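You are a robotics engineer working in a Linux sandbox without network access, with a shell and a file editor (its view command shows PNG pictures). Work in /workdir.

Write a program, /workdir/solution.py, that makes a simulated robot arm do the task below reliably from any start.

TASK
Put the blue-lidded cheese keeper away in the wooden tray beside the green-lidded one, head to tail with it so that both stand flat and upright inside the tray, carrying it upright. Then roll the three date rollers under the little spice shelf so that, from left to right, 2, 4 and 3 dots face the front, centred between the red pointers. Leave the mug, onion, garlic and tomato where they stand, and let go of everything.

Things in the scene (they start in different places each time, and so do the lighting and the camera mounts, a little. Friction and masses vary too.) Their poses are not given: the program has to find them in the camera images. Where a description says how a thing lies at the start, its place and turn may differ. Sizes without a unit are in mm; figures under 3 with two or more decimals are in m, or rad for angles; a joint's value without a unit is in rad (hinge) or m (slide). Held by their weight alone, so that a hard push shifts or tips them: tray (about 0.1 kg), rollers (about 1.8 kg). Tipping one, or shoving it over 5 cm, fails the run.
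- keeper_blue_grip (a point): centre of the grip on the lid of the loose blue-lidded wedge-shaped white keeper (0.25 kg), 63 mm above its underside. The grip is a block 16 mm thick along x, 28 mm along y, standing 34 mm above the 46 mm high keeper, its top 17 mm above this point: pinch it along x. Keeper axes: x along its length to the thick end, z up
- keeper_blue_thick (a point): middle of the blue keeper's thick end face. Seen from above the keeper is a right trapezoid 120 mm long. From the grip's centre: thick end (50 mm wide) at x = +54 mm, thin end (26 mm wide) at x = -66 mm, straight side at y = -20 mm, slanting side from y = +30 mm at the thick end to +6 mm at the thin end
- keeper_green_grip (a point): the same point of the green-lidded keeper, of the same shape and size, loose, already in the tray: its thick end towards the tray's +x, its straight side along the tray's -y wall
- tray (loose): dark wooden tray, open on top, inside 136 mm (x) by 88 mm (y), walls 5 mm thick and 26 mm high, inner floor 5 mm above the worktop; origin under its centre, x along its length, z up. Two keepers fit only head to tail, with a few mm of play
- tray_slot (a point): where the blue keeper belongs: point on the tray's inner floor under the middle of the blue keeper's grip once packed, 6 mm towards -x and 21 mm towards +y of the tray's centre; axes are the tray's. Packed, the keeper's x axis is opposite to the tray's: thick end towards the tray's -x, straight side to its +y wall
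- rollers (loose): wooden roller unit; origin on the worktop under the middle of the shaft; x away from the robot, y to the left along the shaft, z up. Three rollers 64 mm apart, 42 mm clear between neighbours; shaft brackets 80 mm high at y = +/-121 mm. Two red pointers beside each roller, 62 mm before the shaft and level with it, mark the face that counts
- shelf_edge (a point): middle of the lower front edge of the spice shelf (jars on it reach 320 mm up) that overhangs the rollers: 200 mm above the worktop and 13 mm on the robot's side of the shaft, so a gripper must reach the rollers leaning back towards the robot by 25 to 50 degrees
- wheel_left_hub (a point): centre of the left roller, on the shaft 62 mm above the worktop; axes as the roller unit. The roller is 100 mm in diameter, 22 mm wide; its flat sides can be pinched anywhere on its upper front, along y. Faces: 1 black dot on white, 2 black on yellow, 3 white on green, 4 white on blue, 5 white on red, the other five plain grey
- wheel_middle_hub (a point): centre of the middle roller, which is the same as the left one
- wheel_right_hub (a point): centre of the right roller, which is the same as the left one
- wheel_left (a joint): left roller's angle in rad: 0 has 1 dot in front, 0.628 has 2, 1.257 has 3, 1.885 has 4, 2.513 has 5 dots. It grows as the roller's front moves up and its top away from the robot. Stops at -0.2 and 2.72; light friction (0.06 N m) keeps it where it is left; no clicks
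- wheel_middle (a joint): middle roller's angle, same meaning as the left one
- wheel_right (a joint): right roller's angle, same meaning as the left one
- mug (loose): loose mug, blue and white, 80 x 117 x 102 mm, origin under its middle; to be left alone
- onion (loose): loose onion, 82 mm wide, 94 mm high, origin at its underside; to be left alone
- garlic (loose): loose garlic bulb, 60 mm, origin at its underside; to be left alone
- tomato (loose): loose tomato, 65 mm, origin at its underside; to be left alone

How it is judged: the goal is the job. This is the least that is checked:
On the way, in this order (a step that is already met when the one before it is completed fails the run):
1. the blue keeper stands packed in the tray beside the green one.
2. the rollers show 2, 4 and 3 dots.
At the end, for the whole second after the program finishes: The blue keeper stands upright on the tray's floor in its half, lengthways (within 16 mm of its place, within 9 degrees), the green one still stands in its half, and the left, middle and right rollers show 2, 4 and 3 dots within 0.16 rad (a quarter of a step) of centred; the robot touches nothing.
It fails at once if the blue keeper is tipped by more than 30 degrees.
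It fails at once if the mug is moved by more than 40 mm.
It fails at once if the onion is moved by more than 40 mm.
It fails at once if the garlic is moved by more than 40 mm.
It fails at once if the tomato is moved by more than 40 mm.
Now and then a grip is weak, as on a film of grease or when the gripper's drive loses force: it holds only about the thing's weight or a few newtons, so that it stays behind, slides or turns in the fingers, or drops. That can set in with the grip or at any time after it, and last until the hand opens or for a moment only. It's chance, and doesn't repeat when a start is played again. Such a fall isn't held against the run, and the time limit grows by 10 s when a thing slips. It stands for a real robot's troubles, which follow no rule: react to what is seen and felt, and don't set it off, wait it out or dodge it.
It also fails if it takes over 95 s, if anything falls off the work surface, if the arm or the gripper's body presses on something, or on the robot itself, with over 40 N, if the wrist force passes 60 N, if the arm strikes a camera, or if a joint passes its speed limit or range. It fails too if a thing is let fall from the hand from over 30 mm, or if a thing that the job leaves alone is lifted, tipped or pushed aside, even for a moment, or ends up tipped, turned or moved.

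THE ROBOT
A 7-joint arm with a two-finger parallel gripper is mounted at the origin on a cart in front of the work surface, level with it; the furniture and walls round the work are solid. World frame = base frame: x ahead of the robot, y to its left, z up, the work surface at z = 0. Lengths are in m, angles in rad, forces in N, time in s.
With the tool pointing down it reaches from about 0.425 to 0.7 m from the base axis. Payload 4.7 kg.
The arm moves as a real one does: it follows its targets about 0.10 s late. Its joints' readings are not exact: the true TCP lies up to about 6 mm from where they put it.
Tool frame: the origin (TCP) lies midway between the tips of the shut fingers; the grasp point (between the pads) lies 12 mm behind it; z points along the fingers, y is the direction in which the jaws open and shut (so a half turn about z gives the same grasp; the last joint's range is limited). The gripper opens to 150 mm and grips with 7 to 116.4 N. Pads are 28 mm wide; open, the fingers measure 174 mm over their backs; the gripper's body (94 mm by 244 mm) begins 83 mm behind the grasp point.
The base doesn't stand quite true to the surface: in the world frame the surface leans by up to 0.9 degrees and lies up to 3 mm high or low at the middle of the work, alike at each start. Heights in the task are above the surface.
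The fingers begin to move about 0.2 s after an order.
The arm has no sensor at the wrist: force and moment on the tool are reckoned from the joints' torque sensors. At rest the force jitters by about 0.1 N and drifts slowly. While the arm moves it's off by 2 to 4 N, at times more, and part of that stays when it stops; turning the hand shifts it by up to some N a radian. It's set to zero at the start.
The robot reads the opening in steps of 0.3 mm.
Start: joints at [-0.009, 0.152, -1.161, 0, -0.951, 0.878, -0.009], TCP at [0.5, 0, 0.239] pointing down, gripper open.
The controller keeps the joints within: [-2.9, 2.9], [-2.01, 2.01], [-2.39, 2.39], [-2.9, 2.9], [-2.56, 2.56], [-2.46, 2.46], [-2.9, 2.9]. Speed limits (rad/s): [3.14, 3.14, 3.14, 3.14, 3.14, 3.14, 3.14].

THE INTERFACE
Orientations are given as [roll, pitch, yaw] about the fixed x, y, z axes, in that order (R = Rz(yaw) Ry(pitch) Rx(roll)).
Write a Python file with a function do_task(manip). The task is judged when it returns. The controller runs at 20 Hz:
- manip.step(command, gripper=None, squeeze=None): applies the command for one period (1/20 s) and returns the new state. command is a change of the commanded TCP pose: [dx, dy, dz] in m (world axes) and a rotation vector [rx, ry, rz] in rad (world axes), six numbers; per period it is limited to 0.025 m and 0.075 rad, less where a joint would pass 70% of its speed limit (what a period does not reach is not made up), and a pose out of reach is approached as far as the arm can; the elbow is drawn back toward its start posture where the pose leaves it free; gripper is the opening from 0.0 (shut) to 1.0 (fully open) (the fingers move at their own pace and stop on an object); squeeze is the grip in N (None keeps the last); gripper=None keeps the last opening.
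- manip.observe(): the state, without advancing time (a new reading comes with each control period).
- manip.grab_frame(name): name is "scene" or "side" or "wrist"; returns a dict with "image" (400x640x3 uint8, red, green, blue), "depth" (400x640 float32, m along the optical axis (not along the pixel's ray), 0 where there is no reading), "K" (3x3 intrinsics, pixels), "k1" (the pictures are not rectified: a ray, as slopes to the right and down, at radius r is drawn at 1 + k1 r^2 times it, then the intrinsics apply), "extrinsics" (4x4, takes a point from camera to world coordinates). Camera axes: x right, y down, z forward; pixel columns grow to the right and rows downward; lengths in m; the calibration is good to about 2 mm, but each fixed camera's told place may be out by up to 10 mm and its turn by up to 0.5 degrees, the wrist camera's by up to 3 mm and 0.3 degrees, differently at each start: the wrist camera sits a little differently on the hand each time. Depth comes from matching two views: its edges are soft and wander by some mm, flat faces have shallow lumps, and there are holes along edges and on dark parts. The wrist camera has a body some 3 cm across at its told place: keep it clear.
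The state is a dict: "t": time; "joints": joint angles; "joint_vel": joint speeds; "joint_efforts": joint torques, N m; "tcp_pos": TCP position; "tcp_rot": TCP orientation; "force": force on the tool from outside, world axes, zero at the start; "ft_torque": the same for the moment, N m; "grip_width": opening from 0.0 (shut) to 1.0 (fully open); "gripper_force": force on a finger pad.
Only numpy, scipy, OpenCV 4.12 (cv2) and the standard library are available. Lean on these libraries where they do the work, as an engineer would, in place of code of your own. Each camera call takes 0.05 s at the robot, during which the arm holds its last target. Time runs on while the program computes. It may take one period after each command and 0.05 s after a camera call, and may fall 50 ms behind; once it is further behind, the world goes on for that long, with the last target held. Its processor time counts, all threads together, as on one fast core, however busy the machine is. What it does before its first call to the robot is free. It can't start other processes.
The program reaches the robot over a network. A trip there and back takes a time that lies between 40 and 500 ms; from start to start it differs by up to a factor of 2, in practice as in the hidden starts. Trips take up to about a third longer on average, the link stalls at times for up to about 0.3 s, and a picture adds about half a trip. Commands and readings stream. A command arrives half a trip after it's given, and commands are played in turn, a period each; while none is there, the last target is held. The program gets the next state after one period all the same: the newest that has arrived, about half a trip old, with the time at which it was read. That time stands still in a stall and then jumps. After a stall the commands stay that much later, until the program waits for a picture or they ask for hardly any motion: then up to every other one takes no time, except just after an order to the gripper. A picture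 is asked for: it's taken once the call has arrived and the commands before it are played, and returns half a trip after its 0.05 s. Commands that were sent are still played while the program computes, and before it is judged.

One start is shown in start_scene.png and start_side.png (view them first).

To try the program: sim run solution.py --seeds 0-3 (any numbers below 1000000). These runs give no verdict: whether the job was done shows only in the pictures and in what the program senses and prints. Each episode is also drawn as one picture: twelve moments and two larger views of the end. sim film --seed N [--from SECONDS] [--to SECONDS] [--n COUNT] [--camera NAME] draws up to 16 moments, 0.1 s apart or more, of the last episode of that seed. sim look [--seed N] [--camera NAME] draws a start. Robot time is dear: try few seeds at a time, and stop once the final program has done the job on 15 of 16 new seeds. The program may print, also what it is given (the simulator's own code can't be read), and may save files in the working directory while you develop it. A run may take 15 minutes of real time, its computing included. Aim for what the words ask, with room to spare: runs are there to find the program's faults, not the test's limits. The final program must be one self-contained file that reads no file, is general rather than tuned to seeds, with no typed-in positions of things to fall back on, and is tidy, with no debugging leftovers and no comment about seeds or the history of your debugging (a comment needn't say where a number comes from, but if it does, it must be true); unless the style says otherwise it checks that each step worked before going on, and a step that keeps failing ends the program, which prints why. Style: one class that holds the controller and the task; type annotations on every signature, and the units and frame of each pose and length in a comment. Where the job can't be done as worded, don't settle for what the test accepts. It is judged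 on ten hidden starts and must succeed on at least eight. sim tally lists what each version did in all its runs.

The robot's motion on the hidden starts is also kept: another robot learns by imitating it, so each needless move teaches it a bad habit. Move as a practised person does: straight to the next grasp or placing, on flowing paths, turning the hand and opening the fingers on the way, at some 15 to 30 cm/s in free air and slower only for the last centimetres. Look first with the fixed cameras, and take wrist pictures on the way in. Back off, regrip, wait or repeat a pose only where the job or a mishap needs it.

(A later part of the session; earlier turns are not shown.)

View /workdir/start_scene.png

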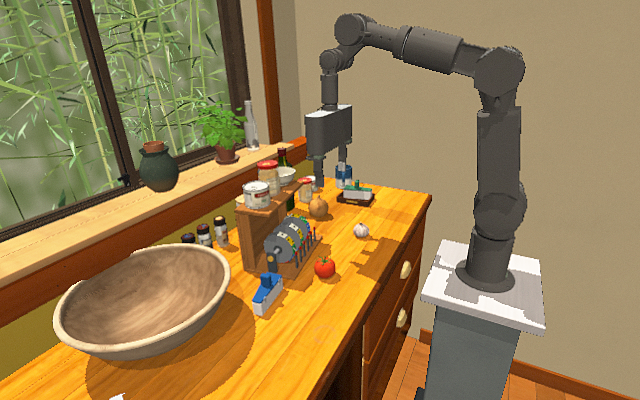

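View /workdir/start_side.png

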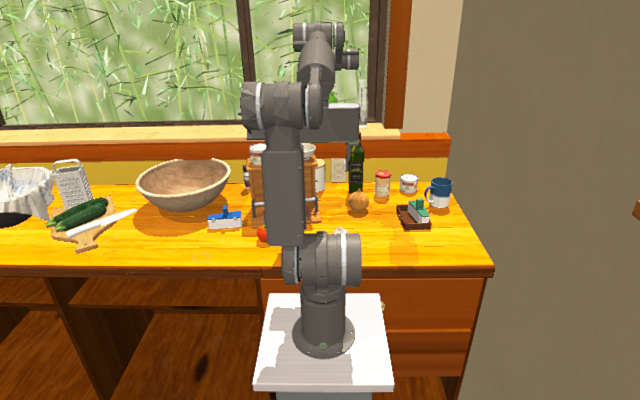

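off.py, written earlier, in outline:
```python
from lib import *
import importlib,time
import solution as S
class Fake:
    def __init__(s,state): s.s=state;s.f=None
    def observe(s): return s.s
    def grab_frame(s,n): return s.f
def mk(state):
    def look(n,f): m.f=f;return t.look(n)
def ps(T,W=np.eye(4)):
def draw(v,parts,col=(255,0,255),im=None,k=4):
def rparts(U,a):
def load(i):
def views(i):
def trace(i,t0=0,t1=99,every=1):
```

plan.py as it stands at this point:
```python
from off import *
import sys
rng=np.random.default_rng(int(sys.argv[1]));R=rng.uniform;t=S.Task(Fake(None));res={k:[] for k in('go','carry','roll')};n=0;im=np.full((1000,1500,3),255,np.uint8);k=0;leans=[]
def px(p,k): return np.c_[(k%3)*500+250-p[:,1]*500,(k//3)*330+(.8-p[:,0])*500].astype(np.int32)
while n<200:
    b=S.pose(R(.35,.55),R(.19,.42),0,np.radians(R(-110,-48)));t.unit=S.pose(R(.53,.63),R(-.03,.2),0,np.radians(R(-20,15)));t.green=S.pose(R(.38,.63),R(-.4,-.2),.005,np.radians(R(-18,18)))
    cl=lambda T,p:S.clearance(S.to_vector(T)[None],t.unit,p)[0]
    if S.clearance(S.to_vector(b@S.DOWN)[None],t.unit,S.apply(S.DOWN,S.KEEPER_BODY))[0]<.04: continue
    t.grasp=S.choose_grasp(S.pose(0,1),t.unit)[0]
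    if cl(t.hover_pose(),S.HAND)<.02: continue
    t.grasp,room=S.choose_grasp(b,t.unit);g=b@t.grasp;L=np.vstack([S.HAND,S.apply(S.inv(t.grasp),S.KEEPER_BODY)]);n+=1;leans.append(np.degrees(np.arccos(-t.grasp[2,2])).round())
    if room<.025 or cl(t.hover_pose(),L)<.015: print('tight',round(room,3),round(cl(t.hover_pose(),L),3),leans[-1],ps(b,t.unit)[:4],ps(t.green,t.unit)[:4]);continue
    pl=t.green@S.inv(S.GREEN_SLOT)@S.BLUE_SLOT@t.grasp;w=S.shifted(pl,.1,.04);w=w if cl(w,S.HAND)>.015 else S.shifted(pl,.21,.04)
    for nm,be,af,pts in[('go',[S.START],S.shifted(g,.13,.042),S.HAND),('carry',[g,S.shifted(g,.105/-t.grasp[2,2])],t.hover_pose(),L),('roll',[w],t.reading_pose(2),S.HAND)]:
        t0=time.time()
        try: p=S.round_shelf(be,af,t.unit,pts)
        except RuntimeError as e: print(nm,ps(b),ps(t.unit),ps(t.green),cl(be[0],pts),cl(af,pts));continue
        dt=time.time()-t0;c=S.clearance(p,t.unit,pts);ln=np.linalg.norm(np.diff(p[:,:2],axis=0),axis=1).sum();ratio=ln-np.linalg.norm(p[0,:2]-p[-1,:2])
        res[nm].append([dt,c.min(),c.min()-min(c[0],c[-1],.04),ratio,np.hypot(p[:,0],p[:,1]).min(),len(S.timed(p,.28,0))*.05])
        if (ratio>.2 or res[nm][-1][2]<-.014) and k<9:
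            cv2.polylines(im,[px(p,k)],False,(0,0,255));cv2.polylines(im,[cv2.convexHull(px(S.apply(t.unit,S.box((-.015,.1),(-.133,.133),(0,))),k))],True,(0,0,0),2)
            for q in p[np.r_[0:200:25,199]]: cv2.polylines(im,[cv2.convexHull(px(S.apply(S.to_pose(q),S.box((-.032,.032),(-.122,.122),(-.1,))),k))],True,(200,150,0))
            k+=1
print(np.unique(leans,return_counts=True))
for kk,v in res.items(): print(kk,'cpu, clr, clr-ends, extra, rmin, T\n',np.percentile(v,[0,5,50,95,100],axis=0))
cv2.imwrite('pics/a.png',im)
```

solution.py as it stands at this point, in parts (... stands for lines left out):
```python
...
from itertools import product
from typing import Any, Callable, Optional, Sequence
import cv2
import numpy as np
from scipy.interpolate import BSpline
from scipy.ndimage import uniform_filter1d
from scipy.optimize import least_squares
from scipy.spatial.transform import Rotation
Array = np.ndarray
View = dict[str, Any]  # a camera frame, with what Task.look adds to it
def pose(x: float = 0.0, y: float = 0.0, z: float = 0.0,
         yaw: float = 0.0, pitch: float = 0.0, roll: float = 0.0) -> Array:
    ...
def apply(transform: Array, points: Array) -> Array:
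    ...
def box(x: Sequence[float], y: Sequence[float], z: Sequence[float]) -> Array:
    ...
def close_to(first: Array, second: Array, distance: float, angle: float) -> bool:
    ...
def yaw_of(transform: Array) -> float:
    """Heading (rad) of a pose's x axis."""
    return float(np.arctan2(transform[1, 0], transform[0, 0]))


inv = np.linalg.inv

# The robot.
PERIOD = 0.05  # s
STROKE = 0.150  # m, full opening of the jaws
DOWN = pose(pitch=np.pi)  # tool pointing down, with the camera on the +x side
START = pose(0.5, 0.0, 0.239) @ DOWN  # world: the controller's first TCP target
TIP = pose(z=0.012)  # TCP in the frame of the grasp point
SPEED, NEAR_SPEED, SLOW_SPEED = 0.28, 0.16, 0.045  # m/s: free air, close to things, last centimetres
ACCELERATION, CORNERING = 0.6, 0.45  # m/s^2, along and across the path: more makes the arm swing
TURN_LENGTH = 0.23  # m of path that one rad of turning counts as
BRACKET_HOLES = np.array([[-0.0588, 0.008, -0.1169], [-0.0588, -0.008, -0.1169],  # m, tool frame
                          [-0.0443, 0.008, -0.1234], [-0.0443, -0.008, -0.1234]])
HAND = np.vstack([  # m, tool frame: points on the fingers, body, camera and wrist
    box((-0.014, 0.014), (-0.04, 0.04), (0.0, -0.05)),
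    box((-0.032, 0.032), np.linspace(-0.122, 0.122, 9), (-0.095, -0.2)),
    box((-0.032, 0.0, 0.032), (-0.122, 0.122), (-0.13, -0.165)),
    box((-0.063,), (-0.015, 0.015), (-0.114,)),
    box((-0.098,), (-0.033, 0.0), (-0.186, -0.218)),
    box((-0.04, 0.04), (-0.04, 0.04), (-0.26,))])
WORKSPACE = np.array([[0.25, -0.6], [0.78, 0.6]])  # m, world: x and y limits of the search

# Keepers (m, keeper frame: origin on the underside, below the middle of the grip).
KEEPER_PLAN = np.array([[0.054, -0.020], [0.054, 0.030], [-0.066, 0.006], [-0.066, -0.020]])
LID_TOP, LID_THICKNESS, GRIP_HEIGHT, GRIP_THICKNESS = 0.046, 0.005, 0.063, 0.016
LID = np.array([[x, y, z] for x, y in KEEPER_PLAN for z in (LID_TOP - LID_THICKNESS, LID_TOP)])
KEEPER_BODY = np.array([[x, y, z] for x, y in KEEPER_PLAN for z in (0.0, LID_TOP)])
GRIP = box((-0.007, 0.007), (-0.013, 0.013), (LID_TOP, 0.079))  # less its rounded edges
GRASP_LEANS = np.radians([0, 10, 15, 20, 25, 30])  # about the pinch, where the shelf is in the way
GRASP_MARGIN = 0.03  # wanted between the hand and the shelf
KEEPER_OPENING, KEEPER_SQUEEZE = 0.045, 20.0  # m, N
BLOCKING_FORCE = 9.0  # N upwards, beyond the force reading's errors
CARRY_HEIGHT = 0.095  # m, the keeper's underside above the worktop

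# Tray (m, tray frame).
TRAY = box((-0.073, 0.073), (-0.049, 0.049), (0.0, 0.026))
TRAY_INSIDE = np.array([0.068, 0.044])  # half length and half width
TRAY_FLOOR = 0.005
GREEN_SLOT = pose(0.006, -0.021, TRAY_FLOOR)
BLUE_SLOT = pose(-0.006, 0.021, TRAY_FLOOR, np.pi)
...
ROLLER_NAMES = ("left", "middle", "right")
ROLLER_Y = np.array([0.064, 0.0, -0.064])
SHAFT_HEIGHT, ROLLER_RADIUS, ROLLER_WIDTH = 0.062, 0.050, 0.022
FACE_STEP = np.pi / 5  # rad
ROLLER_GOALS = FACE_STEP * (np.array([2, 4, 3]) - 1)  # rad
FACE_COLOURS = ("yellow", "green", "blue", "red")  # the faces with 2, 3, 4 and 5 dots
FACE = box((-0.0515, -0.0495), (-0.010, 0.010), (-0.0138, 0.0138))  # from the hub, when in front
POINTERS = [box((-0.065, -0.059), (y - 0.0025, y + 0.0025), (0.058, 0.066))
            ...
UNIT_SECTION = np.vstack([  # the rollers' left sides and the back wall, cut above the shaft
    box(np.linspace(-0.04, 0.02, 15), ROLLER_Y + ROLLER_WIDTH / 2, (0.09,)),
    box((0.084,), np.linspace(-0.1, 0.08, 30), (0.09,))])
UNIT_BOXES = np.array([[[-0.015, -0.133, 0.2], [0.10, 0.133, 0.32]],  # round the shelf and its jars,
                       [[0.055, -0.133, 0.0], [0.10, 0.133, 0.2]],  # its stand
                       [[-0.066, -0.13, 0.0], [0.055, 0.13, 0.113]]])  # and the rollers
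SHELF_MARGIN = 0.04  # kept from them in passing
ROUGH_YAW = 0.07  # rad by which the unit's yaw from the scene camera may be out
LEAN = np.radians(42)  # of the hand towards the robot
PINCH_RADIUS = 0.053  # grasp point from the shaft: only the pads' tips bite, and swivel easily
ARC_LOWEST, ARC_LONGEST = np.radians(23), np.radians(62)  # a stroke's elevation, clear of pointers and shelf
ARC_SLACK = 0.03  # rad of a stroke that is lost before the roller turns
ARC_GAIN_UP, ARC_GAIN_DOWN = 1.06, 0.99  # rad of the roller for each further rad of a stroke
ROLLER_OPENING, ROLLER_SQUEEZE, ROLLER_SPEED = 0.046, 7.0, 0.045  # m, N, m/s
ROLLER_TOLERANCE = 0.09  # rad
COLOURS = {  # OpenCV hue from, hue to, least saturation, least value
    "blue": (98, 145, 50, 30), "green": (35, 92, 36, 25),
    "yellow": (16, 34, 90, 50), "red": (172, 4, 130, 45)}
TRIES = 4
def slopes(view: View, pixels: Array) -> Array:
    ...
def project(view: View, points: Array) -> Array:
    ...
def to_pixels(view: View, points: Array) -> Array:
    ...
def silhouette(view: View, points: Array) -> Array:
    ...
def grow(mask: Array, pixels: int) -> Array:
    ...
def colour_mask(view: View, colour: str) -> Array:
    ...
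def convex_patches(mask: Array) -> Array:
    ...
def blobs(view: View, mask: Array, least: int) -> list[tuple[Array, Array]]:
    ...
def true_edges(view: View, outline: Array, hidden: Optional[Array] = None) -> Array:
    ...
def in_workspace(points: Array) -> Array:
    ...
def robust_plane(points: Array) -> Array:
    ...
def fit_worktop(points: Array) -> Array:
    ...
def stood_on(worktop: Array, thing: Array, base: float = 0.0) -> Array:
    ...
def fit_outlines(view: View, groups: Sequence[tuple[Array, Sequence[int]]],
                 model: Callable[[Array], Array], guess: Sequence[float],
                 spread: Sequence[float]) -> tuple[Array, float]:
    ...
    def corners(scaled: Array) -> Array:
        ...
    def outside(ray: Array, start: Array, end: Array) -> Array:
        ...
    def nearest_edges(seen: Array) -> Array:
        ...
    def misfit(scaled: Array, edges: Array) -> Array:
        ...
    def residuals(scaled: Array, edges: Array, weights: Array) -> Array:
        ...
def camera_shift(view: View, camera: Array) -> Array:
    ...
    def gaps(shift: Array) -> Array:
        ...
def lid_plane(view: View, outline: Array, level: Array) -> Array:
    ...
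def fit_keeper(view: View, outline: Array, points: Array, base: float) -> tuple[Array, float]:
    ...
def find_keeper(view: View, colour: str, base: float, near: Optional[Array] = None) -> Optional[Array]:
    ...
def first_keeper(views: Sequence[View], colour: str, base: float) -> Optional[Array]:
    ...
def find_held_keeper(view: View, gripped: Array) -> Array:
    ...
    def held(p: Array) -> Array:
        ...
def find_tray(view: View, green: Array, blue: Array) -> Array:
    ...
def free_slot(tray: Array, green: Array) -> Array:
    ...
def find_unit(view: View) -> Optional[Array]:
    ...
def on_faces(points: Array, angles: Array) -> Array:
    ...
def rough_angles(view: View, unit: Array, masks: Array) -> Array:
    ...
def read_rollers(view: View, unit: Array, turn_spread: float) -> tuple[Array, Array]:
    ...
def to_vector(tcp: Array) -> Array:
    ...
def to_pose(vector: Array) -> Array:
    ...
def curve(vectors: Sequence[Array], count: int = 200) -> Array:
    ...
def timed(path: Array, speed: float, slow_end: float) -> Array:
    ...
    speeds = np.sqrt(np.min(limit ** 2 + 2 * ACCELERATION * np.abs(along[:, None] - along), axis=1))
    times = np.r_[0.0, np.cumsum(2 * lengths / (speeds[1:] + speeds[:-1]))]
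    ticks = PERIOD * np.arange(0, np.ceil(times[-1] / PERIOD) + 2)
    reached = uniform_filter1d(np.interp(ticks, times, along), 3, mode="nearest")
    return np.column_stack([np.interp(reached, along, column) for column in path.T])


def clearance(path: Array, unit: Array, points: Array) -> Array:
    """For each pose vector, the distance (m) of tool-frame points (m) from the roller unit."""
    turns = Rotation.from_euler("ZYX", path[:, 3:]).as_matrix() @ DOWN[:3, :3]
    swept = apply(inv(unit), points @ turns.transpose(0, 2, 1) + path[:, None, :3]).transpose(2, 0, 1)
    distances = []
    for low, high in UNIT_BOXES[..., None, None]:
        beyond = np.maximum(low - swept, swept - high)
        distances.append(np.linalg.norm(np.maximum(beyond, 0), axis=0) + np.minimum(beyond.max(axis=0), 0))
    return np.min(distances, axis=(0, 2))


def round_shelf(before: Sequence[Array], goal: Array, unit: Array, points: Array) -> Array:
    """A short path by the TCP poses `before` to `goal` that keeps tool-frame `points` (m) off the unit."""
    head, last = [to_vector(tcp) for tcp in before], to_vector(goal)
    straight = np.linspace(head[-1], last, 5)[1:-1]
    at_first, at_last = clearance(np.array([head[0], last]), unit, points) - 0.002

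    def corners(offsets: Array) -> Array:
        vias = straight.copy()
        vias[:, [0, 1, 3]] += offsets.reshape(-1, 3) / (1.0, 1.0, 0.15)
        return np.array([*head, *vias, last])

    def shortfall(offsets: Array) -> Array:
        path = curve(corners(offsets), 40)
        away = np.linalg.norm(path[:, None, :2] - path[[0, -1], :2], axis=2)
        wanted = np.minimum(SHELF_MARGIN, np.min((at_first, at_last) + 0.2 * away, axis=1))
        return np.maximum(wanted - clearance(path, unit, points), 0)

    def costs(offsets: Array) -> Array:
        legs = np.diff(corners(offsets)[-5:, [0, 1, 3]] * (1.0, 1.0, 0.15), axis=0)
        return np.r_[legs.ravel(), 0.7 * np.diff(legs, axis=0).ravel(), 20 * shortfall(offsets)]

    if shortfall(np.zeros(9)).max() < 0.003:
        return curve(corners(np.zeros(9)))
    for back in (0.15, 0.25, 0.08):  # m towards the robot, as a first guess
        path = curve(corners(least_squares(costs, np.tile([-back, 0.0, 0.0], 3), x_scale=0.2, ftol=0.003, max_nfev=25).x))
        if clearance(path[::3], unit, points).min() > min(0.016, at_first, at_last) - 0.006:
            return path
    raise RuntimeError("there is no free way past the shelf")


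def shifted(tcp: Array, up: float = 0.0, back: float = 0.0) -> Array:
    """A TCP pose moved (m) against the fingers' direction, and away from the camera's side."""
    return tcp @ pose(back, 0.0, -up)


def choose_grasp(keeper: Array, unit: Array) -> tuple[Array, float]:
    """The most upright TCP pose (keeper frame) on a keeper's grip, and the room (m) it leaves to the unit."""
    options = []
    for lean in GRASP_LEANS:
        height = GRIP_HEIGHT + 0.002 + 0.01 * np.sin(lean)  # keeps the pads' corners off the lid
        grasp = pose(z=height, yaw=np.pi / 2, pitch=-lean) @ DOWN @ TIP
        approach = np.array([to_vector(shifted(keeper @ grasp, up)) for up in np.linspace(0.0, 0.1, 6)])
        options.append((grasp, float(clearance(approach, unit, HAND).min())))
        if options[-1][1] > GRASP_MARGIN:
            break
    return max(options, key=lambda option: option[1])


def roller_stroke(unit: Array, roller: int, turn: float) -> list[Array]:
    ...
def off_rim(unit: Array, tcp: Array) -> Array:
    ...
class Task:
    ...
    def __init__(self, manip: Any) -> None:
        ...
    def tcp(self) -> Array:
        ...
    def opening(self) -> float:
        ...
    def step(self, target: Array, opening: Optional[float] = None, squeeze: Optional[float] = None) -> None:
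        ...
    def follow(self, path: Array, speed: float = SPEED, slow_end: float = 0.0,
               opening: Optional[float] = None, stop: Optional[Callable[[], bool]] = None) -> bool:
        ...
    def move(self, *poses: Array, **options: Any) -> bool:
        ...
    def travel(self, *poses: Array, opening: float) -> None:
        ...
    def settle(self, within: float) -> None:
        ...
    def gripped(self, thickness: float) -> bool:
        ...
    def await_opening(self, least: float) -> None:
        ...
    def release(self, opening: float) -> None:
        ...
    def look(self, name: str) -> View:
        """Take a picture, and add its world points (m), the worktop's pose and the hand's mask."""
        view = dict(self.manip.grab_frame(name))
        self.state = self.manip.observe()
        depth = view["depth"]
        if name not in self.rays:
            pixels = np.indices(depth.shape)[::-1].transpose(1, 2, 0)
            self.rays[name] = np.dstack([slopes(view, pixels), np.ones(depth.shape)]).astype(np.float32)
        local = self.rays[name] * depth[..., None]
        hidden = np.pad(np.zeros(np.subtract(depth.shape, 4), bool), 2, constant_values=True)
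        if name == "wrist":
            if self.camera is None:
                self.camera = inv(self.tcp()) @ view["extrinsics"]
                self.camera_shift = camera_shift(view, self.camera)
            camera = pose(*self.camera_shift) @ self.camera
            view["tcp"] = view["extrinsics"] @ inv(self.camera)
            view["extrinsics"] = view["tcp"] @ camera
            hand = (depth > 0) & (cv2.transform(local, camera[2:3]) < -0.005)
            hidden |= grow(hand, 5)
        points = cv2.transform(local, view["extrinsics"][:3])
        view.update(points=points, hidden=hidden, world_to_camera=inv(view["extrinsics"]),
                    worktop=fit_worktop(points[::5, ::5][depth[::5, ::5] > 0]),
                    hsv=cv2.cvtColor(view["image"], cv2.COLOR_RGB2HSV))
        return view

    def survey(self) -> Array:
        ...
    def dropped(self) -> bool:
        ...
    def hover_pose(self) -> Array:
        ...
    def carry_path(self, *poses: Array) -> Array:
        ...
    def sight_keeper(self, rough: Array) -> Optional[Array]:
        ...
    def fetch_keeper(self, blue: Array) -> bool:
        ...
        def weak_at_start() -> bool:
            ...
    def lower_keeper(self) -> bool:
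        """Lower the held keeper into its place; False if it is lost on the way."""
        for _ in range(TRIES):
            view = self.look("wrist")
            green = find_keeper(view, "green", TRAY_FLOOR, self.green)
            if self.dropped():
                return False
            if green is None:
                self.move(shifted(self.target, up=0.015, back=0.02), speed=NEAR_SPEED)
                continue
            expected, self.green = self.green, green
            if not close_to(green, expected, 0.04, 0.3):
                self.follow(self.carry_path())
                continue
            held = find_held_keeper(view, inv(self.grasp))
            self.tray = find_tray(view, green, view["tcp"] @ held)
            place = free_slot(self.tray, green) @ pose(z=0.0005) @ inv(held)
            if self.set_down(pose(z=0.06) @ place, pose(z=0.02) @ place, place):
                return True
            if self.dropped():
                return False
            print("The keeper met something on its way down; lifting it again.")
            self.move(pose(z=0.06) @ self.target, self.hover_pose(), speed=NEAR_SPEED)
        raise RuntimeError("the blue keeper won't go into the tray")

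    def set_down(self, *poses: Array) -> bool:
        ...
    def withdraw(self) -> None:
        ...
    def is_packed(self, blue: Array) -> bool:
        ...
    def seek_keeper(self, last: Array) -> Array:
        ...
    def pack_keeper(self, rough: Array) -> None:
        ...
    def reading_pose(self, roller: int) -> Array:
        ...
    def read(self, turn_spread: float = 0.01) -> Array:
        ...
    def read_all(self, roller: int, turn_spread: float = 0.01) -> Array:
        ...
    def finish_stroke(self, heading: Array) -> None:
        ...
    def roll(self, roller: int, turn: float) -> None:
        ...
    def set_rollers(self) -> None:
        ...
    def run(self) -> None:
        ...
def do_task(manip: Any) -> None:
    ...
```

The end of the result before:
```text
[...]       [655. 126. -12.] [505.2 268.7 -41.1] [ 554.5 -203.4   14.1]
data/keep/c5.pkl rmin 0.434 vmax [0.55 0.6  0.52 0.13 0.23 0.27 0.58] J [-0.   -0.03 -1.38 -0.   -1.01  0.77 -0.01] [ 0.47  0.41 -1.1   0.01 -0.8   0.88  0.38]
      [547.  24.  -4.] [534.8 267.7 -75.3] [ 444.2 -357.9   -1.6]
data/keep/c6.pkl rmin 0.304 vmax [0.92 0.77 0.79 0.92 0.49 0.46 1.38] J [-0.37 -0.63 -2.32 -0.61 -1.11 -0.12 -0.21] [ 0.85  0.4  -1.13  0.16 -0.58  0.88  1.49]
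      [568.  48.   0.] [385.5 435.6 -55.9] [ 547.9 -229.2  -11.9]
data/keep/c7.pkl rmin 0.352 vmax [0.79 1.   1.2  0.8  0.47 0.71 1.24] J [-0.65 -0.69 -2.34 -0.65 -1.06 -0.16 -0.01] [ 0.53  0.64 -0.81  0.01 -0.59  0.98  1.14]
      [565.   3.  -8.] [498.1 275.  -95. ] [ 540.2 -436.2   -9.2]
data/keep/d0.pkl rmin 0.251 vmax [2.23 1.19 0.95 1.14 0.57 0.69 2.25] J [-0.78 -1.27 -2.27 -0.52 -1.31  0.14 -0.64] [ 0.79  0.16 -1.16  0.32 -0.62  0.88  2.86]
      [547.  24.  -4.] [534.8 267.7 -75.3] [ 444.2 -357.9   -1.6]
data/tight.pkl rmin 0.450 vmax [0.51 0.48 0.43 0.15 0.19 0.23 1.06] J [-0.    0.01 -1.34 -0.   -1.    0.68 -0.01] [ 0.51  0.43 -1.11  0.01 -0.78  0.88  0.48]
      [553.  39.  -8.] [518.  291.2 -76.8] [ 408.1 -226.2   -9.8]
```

```bash
cd /workdir && cat ed.py; python3 -c "
from off import *
import glob
np.set_printoptions(precision=1,suppress=True,linewidth=220)
for f in sorted(glob.glob('data/keep/[bc]*.pkl')):
    p=S.START[:3,3].copy();R=Ro.from_matrix(S.START[:3,:3]);o=[]
    for e in load(f):
        if e[0]=='step': p=p+e[1][:3];R=Ro.from_rotvec(e[1][3:])*R
        elif e[1]=='wrist': s=e[2];o.append('%.1f/%.1f/%.2f'%(np.linalg.norm(s['tcp_pos']-p)*1000,np.degrees((Ro.from_euler('xyz',s['tcp_rot'])*R.inv()).magnitude()),np.abs(s['joint_vel']).max()))
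    print(f[-6:],' '.join(o))
for f in ['data/keep/d0.pkl','data/keep/c1.pkl','data/keep/b3.pkl','data/keep/c7.pkl']:
    t,v,ev=views(f);U=S.stood_on(v[2]['worktop'],S.find_unit(v[0]));U=S.read_rollers(v[3],U,.07)[0];b=S.find_keeper(v[3],'blue',0)
    o=[]
    for lean in np.radians(np.arange(0,36,5)):
        g=S.pose(z=.065+.01*np.sin(lean),yaw=np.pi/2,pitch=-lean)@S.DOWN@S.TIP
        o.append(1000*S.clearance(np.array([S.to_vector(S.shifted(b@g,u)) for u in np.linspace(0,.1,6)]),U,S.HAND).min())
    print(f,ps(b,U),np.array(o))
"
```

```text
s=open('solution.py').read()
def between(a,b,new):
    global s
    i=s.index(a);j=s.index(b,i);s=s[:i]+new+s[j:];open('solution.py','w').write(s)
def rep(a,b):
    global s
    assert s.count(a)==1,(a,s.count(a));s=s.replace(a,b);open('solution.py','w').write(s)
b0.pkl 7.2/1.0/0.00 1.8/0.1/0.03 1.3/0.2/0.03 2.1/0.3/0.01 1.1/0.1/0.03 3.2/0.3/0.02 2.9/0.2/0.00 2.9/0.3/0.01
b1.pkl 7.2/1.0/0.00 0.6/0.2/0.02 1.6/0.1/0.02 3.3/0.4/0.01 3.0/0.5/0.04 5.8/0.4/0.05 2.9/0.2/0.02 3.2/0.3/0.02
b2.pkl 7.2/1.0/0.00 0.5/0.1/0.02 1.1/0.1/0.06 3.5/0.5/0.01 3.5/1.0/0.10 1.6/0.2/0.10 3.0/0.2/0.07 1.1/0.0/0.01
b3.pkl 7.2/1.0/0.00 1.9/0.3/0.03 1.4/0.1/0.01 3.9/0.5/0.01 2.1/0.2/0.03 4.1/0.5/0.07 2.2/0.2/0.03 3.1/0.3/0.02
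b4.pkl 7.2/1.0/0.00 0.9/0.1/0.03 2.2/0.2/0.01 0.9/0.0/0.04 1.4/0.2/0.03 2.7/0.4/0.04 2.0/0.2/0.05 3.1/0.2/0.03 2.5/0.2/0.02
b5.pkl 7.2/1.0/0.00 0.9/0.2/0.02 3.7/0.3/0.04 3.1/0.5/0.02 1.6/0.2/0.03 2.4/0.2/0.04 1.9/0.2/0.03 2.6/0.2/0.03 3.6/0.4/0.03
b6.pkl 7.2/1.0/0.00 1.7/0.2/0.04 2.1/0.3/0.01 1.3/0.1/0.06 5.5/0.6/0.07 3.3/0.4/0.01 2.7/0.4/0.03 2.6/0.2/0.03 3.6/0.3/0.03 3.5/0.3/0.03
b7.pkl 7.2/1.0/0.00 1.2/0.2/0.01 1.1/0.2/0.05 2.9/0.4/0.04 1.1/0.2/0.02 2.5/0.2/0.06 2.3/0.2/0.02 3.1/0.3/0.02
c0.pkl 7.2/1.0/0.00 0.6/0.2/0.02 4.0/0.3/0.05 1.7/0.1/0.02 2.2/0.2/0.02 3.4/0.2/0.02 3.2/0.3/0.02 2.9/0.2/0.02
c1.pkl 7.2/1.0/0.00 0.9/0.2/0.02 1.5/0.2/0.03 2.2/0.3/0.02 3.2/0.4/0.06 8.5/0.7/0.05 2.6/0.2/0.03 1.1/0.0/0.01
c2.pkl 7.2/1.0/0.00 0.6/0.2/0.02 2.6/0.1/0.05 3.1/0.3/0.01 4.9/0.7/0.07 1.7/0.1/0.06 5.8/0.5/0.07 2.5/0.1/0.02
c3.pkl 7.2/1.0/0.00 1.2/0.1/0.02 1.7/0.5/0.08 3.2/0.3/0.00 4.6/0.6/0.08 7.7/0.7/0.08 6.8/0.6/0.08 1.0/0.0/0.01
c4.pkl 7.2/1.0/0.00 1.0/0.1/0.02 5.0/0.5/0.06 2.0/0.3/0.01 1.5/0.3/0.02 3.2/0.3/0.01 3.0/0.3/0.02 3.8/0.4/0.03
c5.pkl 7.2/1.0/0.00 1.1/0.2/0.02
c6.pkl 7.2/1.0/0.00 1.0/0.1/0.02 2.8/0.3/0.05 1.5/0.2/0.01 2.7/0.5/0.05 2.3/0.2/0.08 2.3/0.2/0.03 3.2/0.4/0.02
c7.pkl 7.2/1.0/0.00 0.8/0.1/0.02 2.6/0.1/0.06 2.9/0.3/0.03 1.7/0.2/0.03 4.3/0.5/0.06 3.2/0.5/0.05 3.8/0.5/0.02
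data/keep/d0.pkl [-25.  243.5  -0.2 -71.5   0.    0. ] [ -5.3 -11.1  -8.1 -10.9 -10.8  -0.9   8.4   7.2]
data/keep/c1.pkl [-76.8 246.   -0.1 -66.9   0.    0. ] [13.4  6.2  7.9 15.8 25.4 28.2 29.5 31.7]
data/keep/b3.pkl [-40.9 265.   -0.2 -48.1   0.    0. ] [19.7  5.1 -4.5 -3.  -4.1 -3.9 -4.3 -3.8]
data/keep/c7.pkl [-92.1 260.7  -0.2 -87.2   0.    0. ] [36.3 39.4 42.1 45.1 48.7 52.5 56.6 60.9]
```

```bash
cd /workdir && cp solution.py v_before_planner.py && cat > e1.py <<'EOF'
from ed import *
between('def round_shelf(','def shifted(','''def round_shelf(before: Sequence[Array], goal: Array, unit: Array, points: Array) -> Array:
    """A short path by the TCP poses `before` to `goal` that keeps tool-frame `points` (m) off the unit.

    Five corners are moved in x, y and yaw. The path also keeps the wrist away from the base axis.
    """
    head, last = [to_vector(tcp) for tcp in before], to_vector(goal)
    straight = np.array([*head[:-1], *np.linspace(head[-1], last, 7)])
    at_first, at_last = clearance(straight[[0, -1]], unit, points) - 0.002
    axes = np.eye(6)[[0, 1, 3]] / [[1.0], [1.0], [0.15]]  # a rad of yaw costs as much as 0.15 m
    shares = curve(np.eye(len(straight)), 50)  # of each corner in each sample of the path
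    legs = np.diff(np.eye(7), axis=0)
    smoothness = np.vstack([legs, np.diff(legs, axis=0)])

    def corners(offsets: Array) -> Array:
        return straight + np.pad(offsets.reshape(5, 3) @ axes, ((len(head), 1), (0, 0)))

    def shortfall(path: Array) -> Array:
        away = np.linalg.norm(path[:, None, :2] - straight[[0, -1], :2], axis=2)
        wanted = np.minimum(SHELF_MARGIN, np.min((at_first, at_last) + 0.2 * away, axis=1))
        reach = np.linalg.norm(swept(path, WRIST)[:, 0, :2], axis=1)
        return 15 * np.maximum([wanted - clearance(path, unit, points), 0.3 * (LEAST_REACH - reach)], 0)

    def costs(offsets: Array) -> Array:
        moved = corners(offsets)
        return np.append(smoothness @ moved[-7:] @ np.linalg.pinv(axes), shortfall(shares @ moved))

    def jacobian(offsets: Array) -> Array:
        path = shares @ corners(offsets)
        rates = (np.dstack([shortfall(path + 0.0005 * axis) for axis in axes]) - shortfall(path)[..., None]) / 0.0005
        return np.vstack([np.kron(smoothness[:, 1:-1], np.eye(3)),
                          (shares[:, -6:-1, None] * rates[:, :, None]).reshape(-1, 15)])

    if shortfall(shares @ straight).max() < 0.05:
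        return curve(straight)
    for back in (0.15, 0.25, 0.08):  # m towards the robot, as a first guess
        fit = least_squares(costs, np.tile([-back, 0.0, 0.0], 5), jacobian, x_scale=0.2, ftol=0.002, max_nfev=30)
        path = curve(corners(fit.x))
        if clearance(path[::3], unit, points).min() > min(0.016, at_first, at_last) - 0.006:
            return path
    raise RuntimeError("there is no free way past the shelf")


''')
between('def clearance(','    distances = []','''def swept(path: Array, points: Array) -> Array:
    """For each pose vector, where (m, world) the tool-frame points (m) are."""
    turns = Rotation.from_euler("ZYX", path[:, 3:]).as_matrix() @ DOWN[:3, :3]
    return points @ turns.transpose(0, 2, 1) + path[:, None, :3]


def clearance(path: Array, unit: Array, points: Array) -> Array:
    """For each pose vector, the distance (m) of tool-frame points (m) from the roller unit."""
    local = np.ascontiguousarray(apply(inv(unit), swept(path, points)).transpose(2, 0, 1))
''')
rep('np.maximum(low - swept, swept - high)','np.maximum(low - local, local - high)')
rep('''WORKSPACE = np''','''WRIST = np.array([[0.0, 0.0, -0.2]])  # m, tool frame
LEAST_REACH = 0.30  # m from the base axis to WRIST: closer in, the first joint can't keep up
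WORKSPACE = np''')
rep('GRASP_MARGIN = 0.03 ','GRASP_MARGIN = 0.015 ')
rep('''            view["extrinsics"] = view["tcp"] @ camera
''','''            view["extrinsics"] = view["tcp"] @ camera
            if not close_to(view["tcp"], self.target, 0.015, 0.05):
                self.target = view["tcp"]  # The controller doesn't make up for motion that it had to cut.
''')
rep('''            expected, self.green = self.green, green
            if not close_to(green, expected, 0.04, 0.3):''','''            self.green = green
            if not close_to(self.target, self.hover_pose(), 0.04, 0.3):''')
EOF
python3 e1.py
sed -i 's/np.hypot(p\[:,0\],p\[:,1\]).min()/np.linalg.norm(S.swept(p,S.WRIST)[:,0,:2],axis=1).min()/; s/room<.025/room<.008/' plan.py
OMP_NUM_THREADS=1 python3 plan.py 1
```

```text
tight -0.016 0.189 0.0 [  6.2 236.7   0.  -57.7] [   2.2 -408.7    5.    -3.2]
tight 0.008 -0.017 30.0 [-30.5 249.    0.  -68.2] [  -2.4 -336.     5.     6.4]
tight 0.016 0.008 10.0 [ -12.6  253.9    0.  -102.7] [-105.7 -271.8    5.    11.9]
tight 0.006 0.032 30.0 [-18.  251.8   0.  -72.8] [-171.5 -265.3    5.    -3.6]
tight -0.007 0.068 0.0 [  6.6 251.5   0.  -70.4] [-201.6 -212.5    5.   -28.9]
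(array([ 0., 10., 15., 30.]), array([189,   5,   3,   3]))
go cpu, clr, clr-ends, extra, rmin, T
 [[ 0.001  -0.0178 -0.0063 -0.      0.3705  1.35  ]
 [ 0.001  -0.001  -0.0019 -0.      0.3946  1.45  ]
 [ 0.0262  0.0264  0.      0.001   0.4497  1.85  ]
 [ 0.055   0.0534  0.0134  0.0252  0.4928  2.15  ]
 [ 0.1137  0.082   0.042   0.0793  0.5     2.3   ]]
carry cpu, clr, clr-ends, extra, rmin, T
 [[ 0.0012  0.0121 -0.0128 -0.      0.3037  2.7   ]
 [ 0.0018  0.0217 -0.0026  0.      0.3304  2.85  ]
 [ 0.0417  0.0386 -0.0009  0.0336  0.3831  3.4   ]
 [ 0.0764  0.0661  0.0261  0.1382  0.4283  3.9   ]
 [ 0.1148  0.1073  0.0673  0.2485  0.462   4.1   ]]
roll cpu, clr, clr-ends, extra, rmin, T
 [[ 0.001   0.0166 -0.0131 -0.      0.2871  1.55  ]
 [ 0.0017  0.0261 -0.0009 -0.      0.2989  1.7   ]
 [ 0.0491  0.0396 -0.0003  0.0269  0.3583  2.1   ]
 [ 0.0985  0.0523  0.0123  0.1739  0.3943  2.45  ]
 [ 0.1258  0.0523  0.0123  0.2532  0.4136  2.85  ]]
```

View /workdir/pics/a.png

```bash
cd /workdir && sed 's/^        if (ratio>.2/        if c.min()<.008: print(nm,c[[0,-1]],c.min(),c.argmin(),ps(t.unit)[[0,1,3]],ps(b,t.unit)[[0,1,3]],leans[-1])\n        if (ratio>.2/' plan.py > plan2.py; OMP_NUM_THREADS=1 python3 plan2.py 1 | grep -E '^(go|carry|roll) \['
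```

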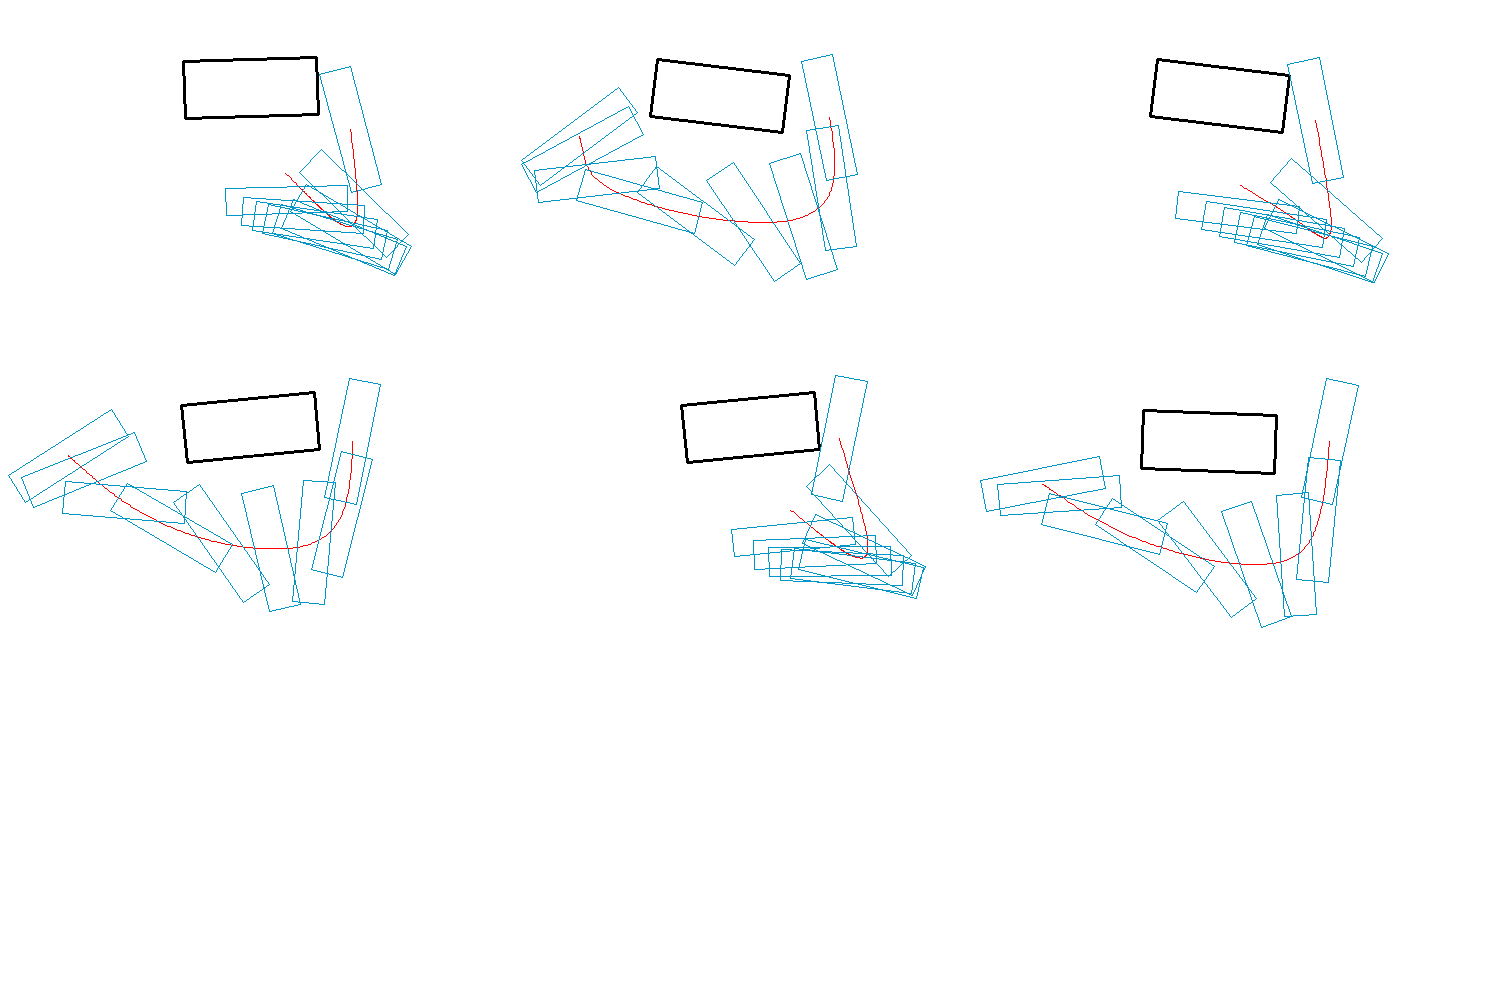

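```text
go [0.0037 0.1576] -0.000220857364709115 2 [568.1  85.9 -19.4] [-221.5  188.8  -67. ] 0.0
go [0.0001 0.0827] 9.510609877345921e-05 0 [566.3 145.  -19.1] [-165.2  186.7  -51.8] 0.0
go [-0.0065  0.0833] -0.006492939978740772 0 [534.6  10.2 -13.3] [-96.  227.4 -88.4] 0.0
go [-0.0029  0.0907] -0.002881222889493759 0 [534.7 -14.3 -17.2] [-170.9  175.   -53.1] 0.0
go [-0.0014  0.1368] -0.001380203985913639 0 [547.7 159.2  -9.5] [-215.9  207.   -53.7] 0.0
go [-0.0003  0.0947] -0.00026260470403714764 0 [536.9  -9.3   9.2] [-115.4  237.1 -114.6] 0.0
go [-0.0065  0.1857] -0.00649721775479338 0 [533.6 -19.7  10.4] [ -50.9  390.8 -118.2] 0.0
go [0.0052 0.1739] 0.005205513854256619 0 [559.8  59.1 -14.1] [-215.   256.1  -73. ] 0.0
go [-0.0178  0.0159] -0.01778264497182712 0 [530.7  70.2 -10.1] [-63.5 283.7 -39.7] 0.0
go [0.004  0.1399] 0.004047224771654437 0 [534.2  -5.1  -1.8] [-184.9  230.9  -90.3] 0.0
go [0.0077 0.1214] 0.0014533809892986827 3 [554.3 174.8 -17.3] [-188.6  161.7  -71.3] 0.0
go [0.0061 0.1126] 0.006092146354708353 0 [545.5  71.5  -5.3] [-171.9  307.3  -47. ] 0.0
go [-0.0093  0.0813] -0.009260421639786673 0 [531.6 116.7  -8.7] [-34.  252.6 -88.8] 15.0
go [-0.009   0.0338] -0.011081328831799325 6 [537.3  89.3 -19.1] [-138.4  221.   -38. ] 0.0
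go [-0.0037  0.1622] -0.0036956309653260883 0 [532.6   2.2  -9.6] [-217.9  216.2  -76.6] 0.0
go [0.0073 0.0643] 0.007316146313861696 0 [552.9  78.   -7.9] [-66.1 319.3 -57.5] 0.0
go [-0.0008  0.0269] -0.0008221038639706219 0 [538.1  55.4  -5.9] [-95.3 258.9 -53. ] 0.0
go [0.0026 0.0766] 0.0026400059223065236 0 [536.7 107.8  -4.2] [-93.8 224.8 -61.1] 15.0
go [0.001  0.1817] 0.0010110862539839532 0 [535.6 -23.  -16.3] [-166.3  344.7  -88.5] 0.0
go [0.002  0.0986] 0.0019680630225768075 0 [550.9  87.3  -8.8] [-166.8  158.5  -59.5] 0.0
go [-0.0038  0.0789] -0.0037516383258853064 0 [533.7  69.1  -4.4] [-63.2 294.8 -94.4] 0.0
go [0.0054 0.1297] 0.005408944559156206 0 [543.7  19.8  -8.6] [-127.   290.2  -91.3] 0.0
go [0.0063 0.1841] 0.006337732421540912 0 [559.5  79.6 -11.2] [-246.5  193.7  -89.5] 0.0
go [-0.0124  0.1077] -0.01241992829029663 0 [538.2 104.7 -18.4] [-185.8  188.4  -54.3] 0.0
go [-0.0001  0.0774] -5.8923676333297315e-05 0 [533.8  83.8  -2.2] [-54.9 328.3 -76.9] 0.0
go [0.0073 0.1079] 0.007258945382144458 0 [565.8 164.1 -13.1] [-171.8   96.7  -80.5] 0.0
go [0.0047 0.1097] 0.004689004027731494 0 [555.2 137.8 -12.1] [-177.9   89.3  -65.2] 0.0
go [0.0042 0.0881] 0.0012326905988241932 3 [556.2  90.6 -16.3] [-146.1   77.9  -86.7] 0.0
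go [-0.0004  0.1968] -0.0003746826581239454 0 [562.6  58.7 -18.6] [-269.7  145.5  -69. ] 0.0
go [0.0048 0.1332] 0.004790829113298659 0 [550.5  53.8  -9.9] [-200.4  167.   -74.7] 0.0
go [0.0065 0.0844] 0.006512569675034788 0 [535.8 157.9  -0.2] [-33.  243.7 -99.7] 10.0
go [0.0051 0.1208] 0.005076118138934951 0 [547.8  16.8 -13. ] [-193.3  297.7  -41.6] 0.0
go [0.0067 0.0232] 0.006729982401724746 0 [543.2 -18.6   7.1] [ 16.6 291.1 -75.3] 0.0
```

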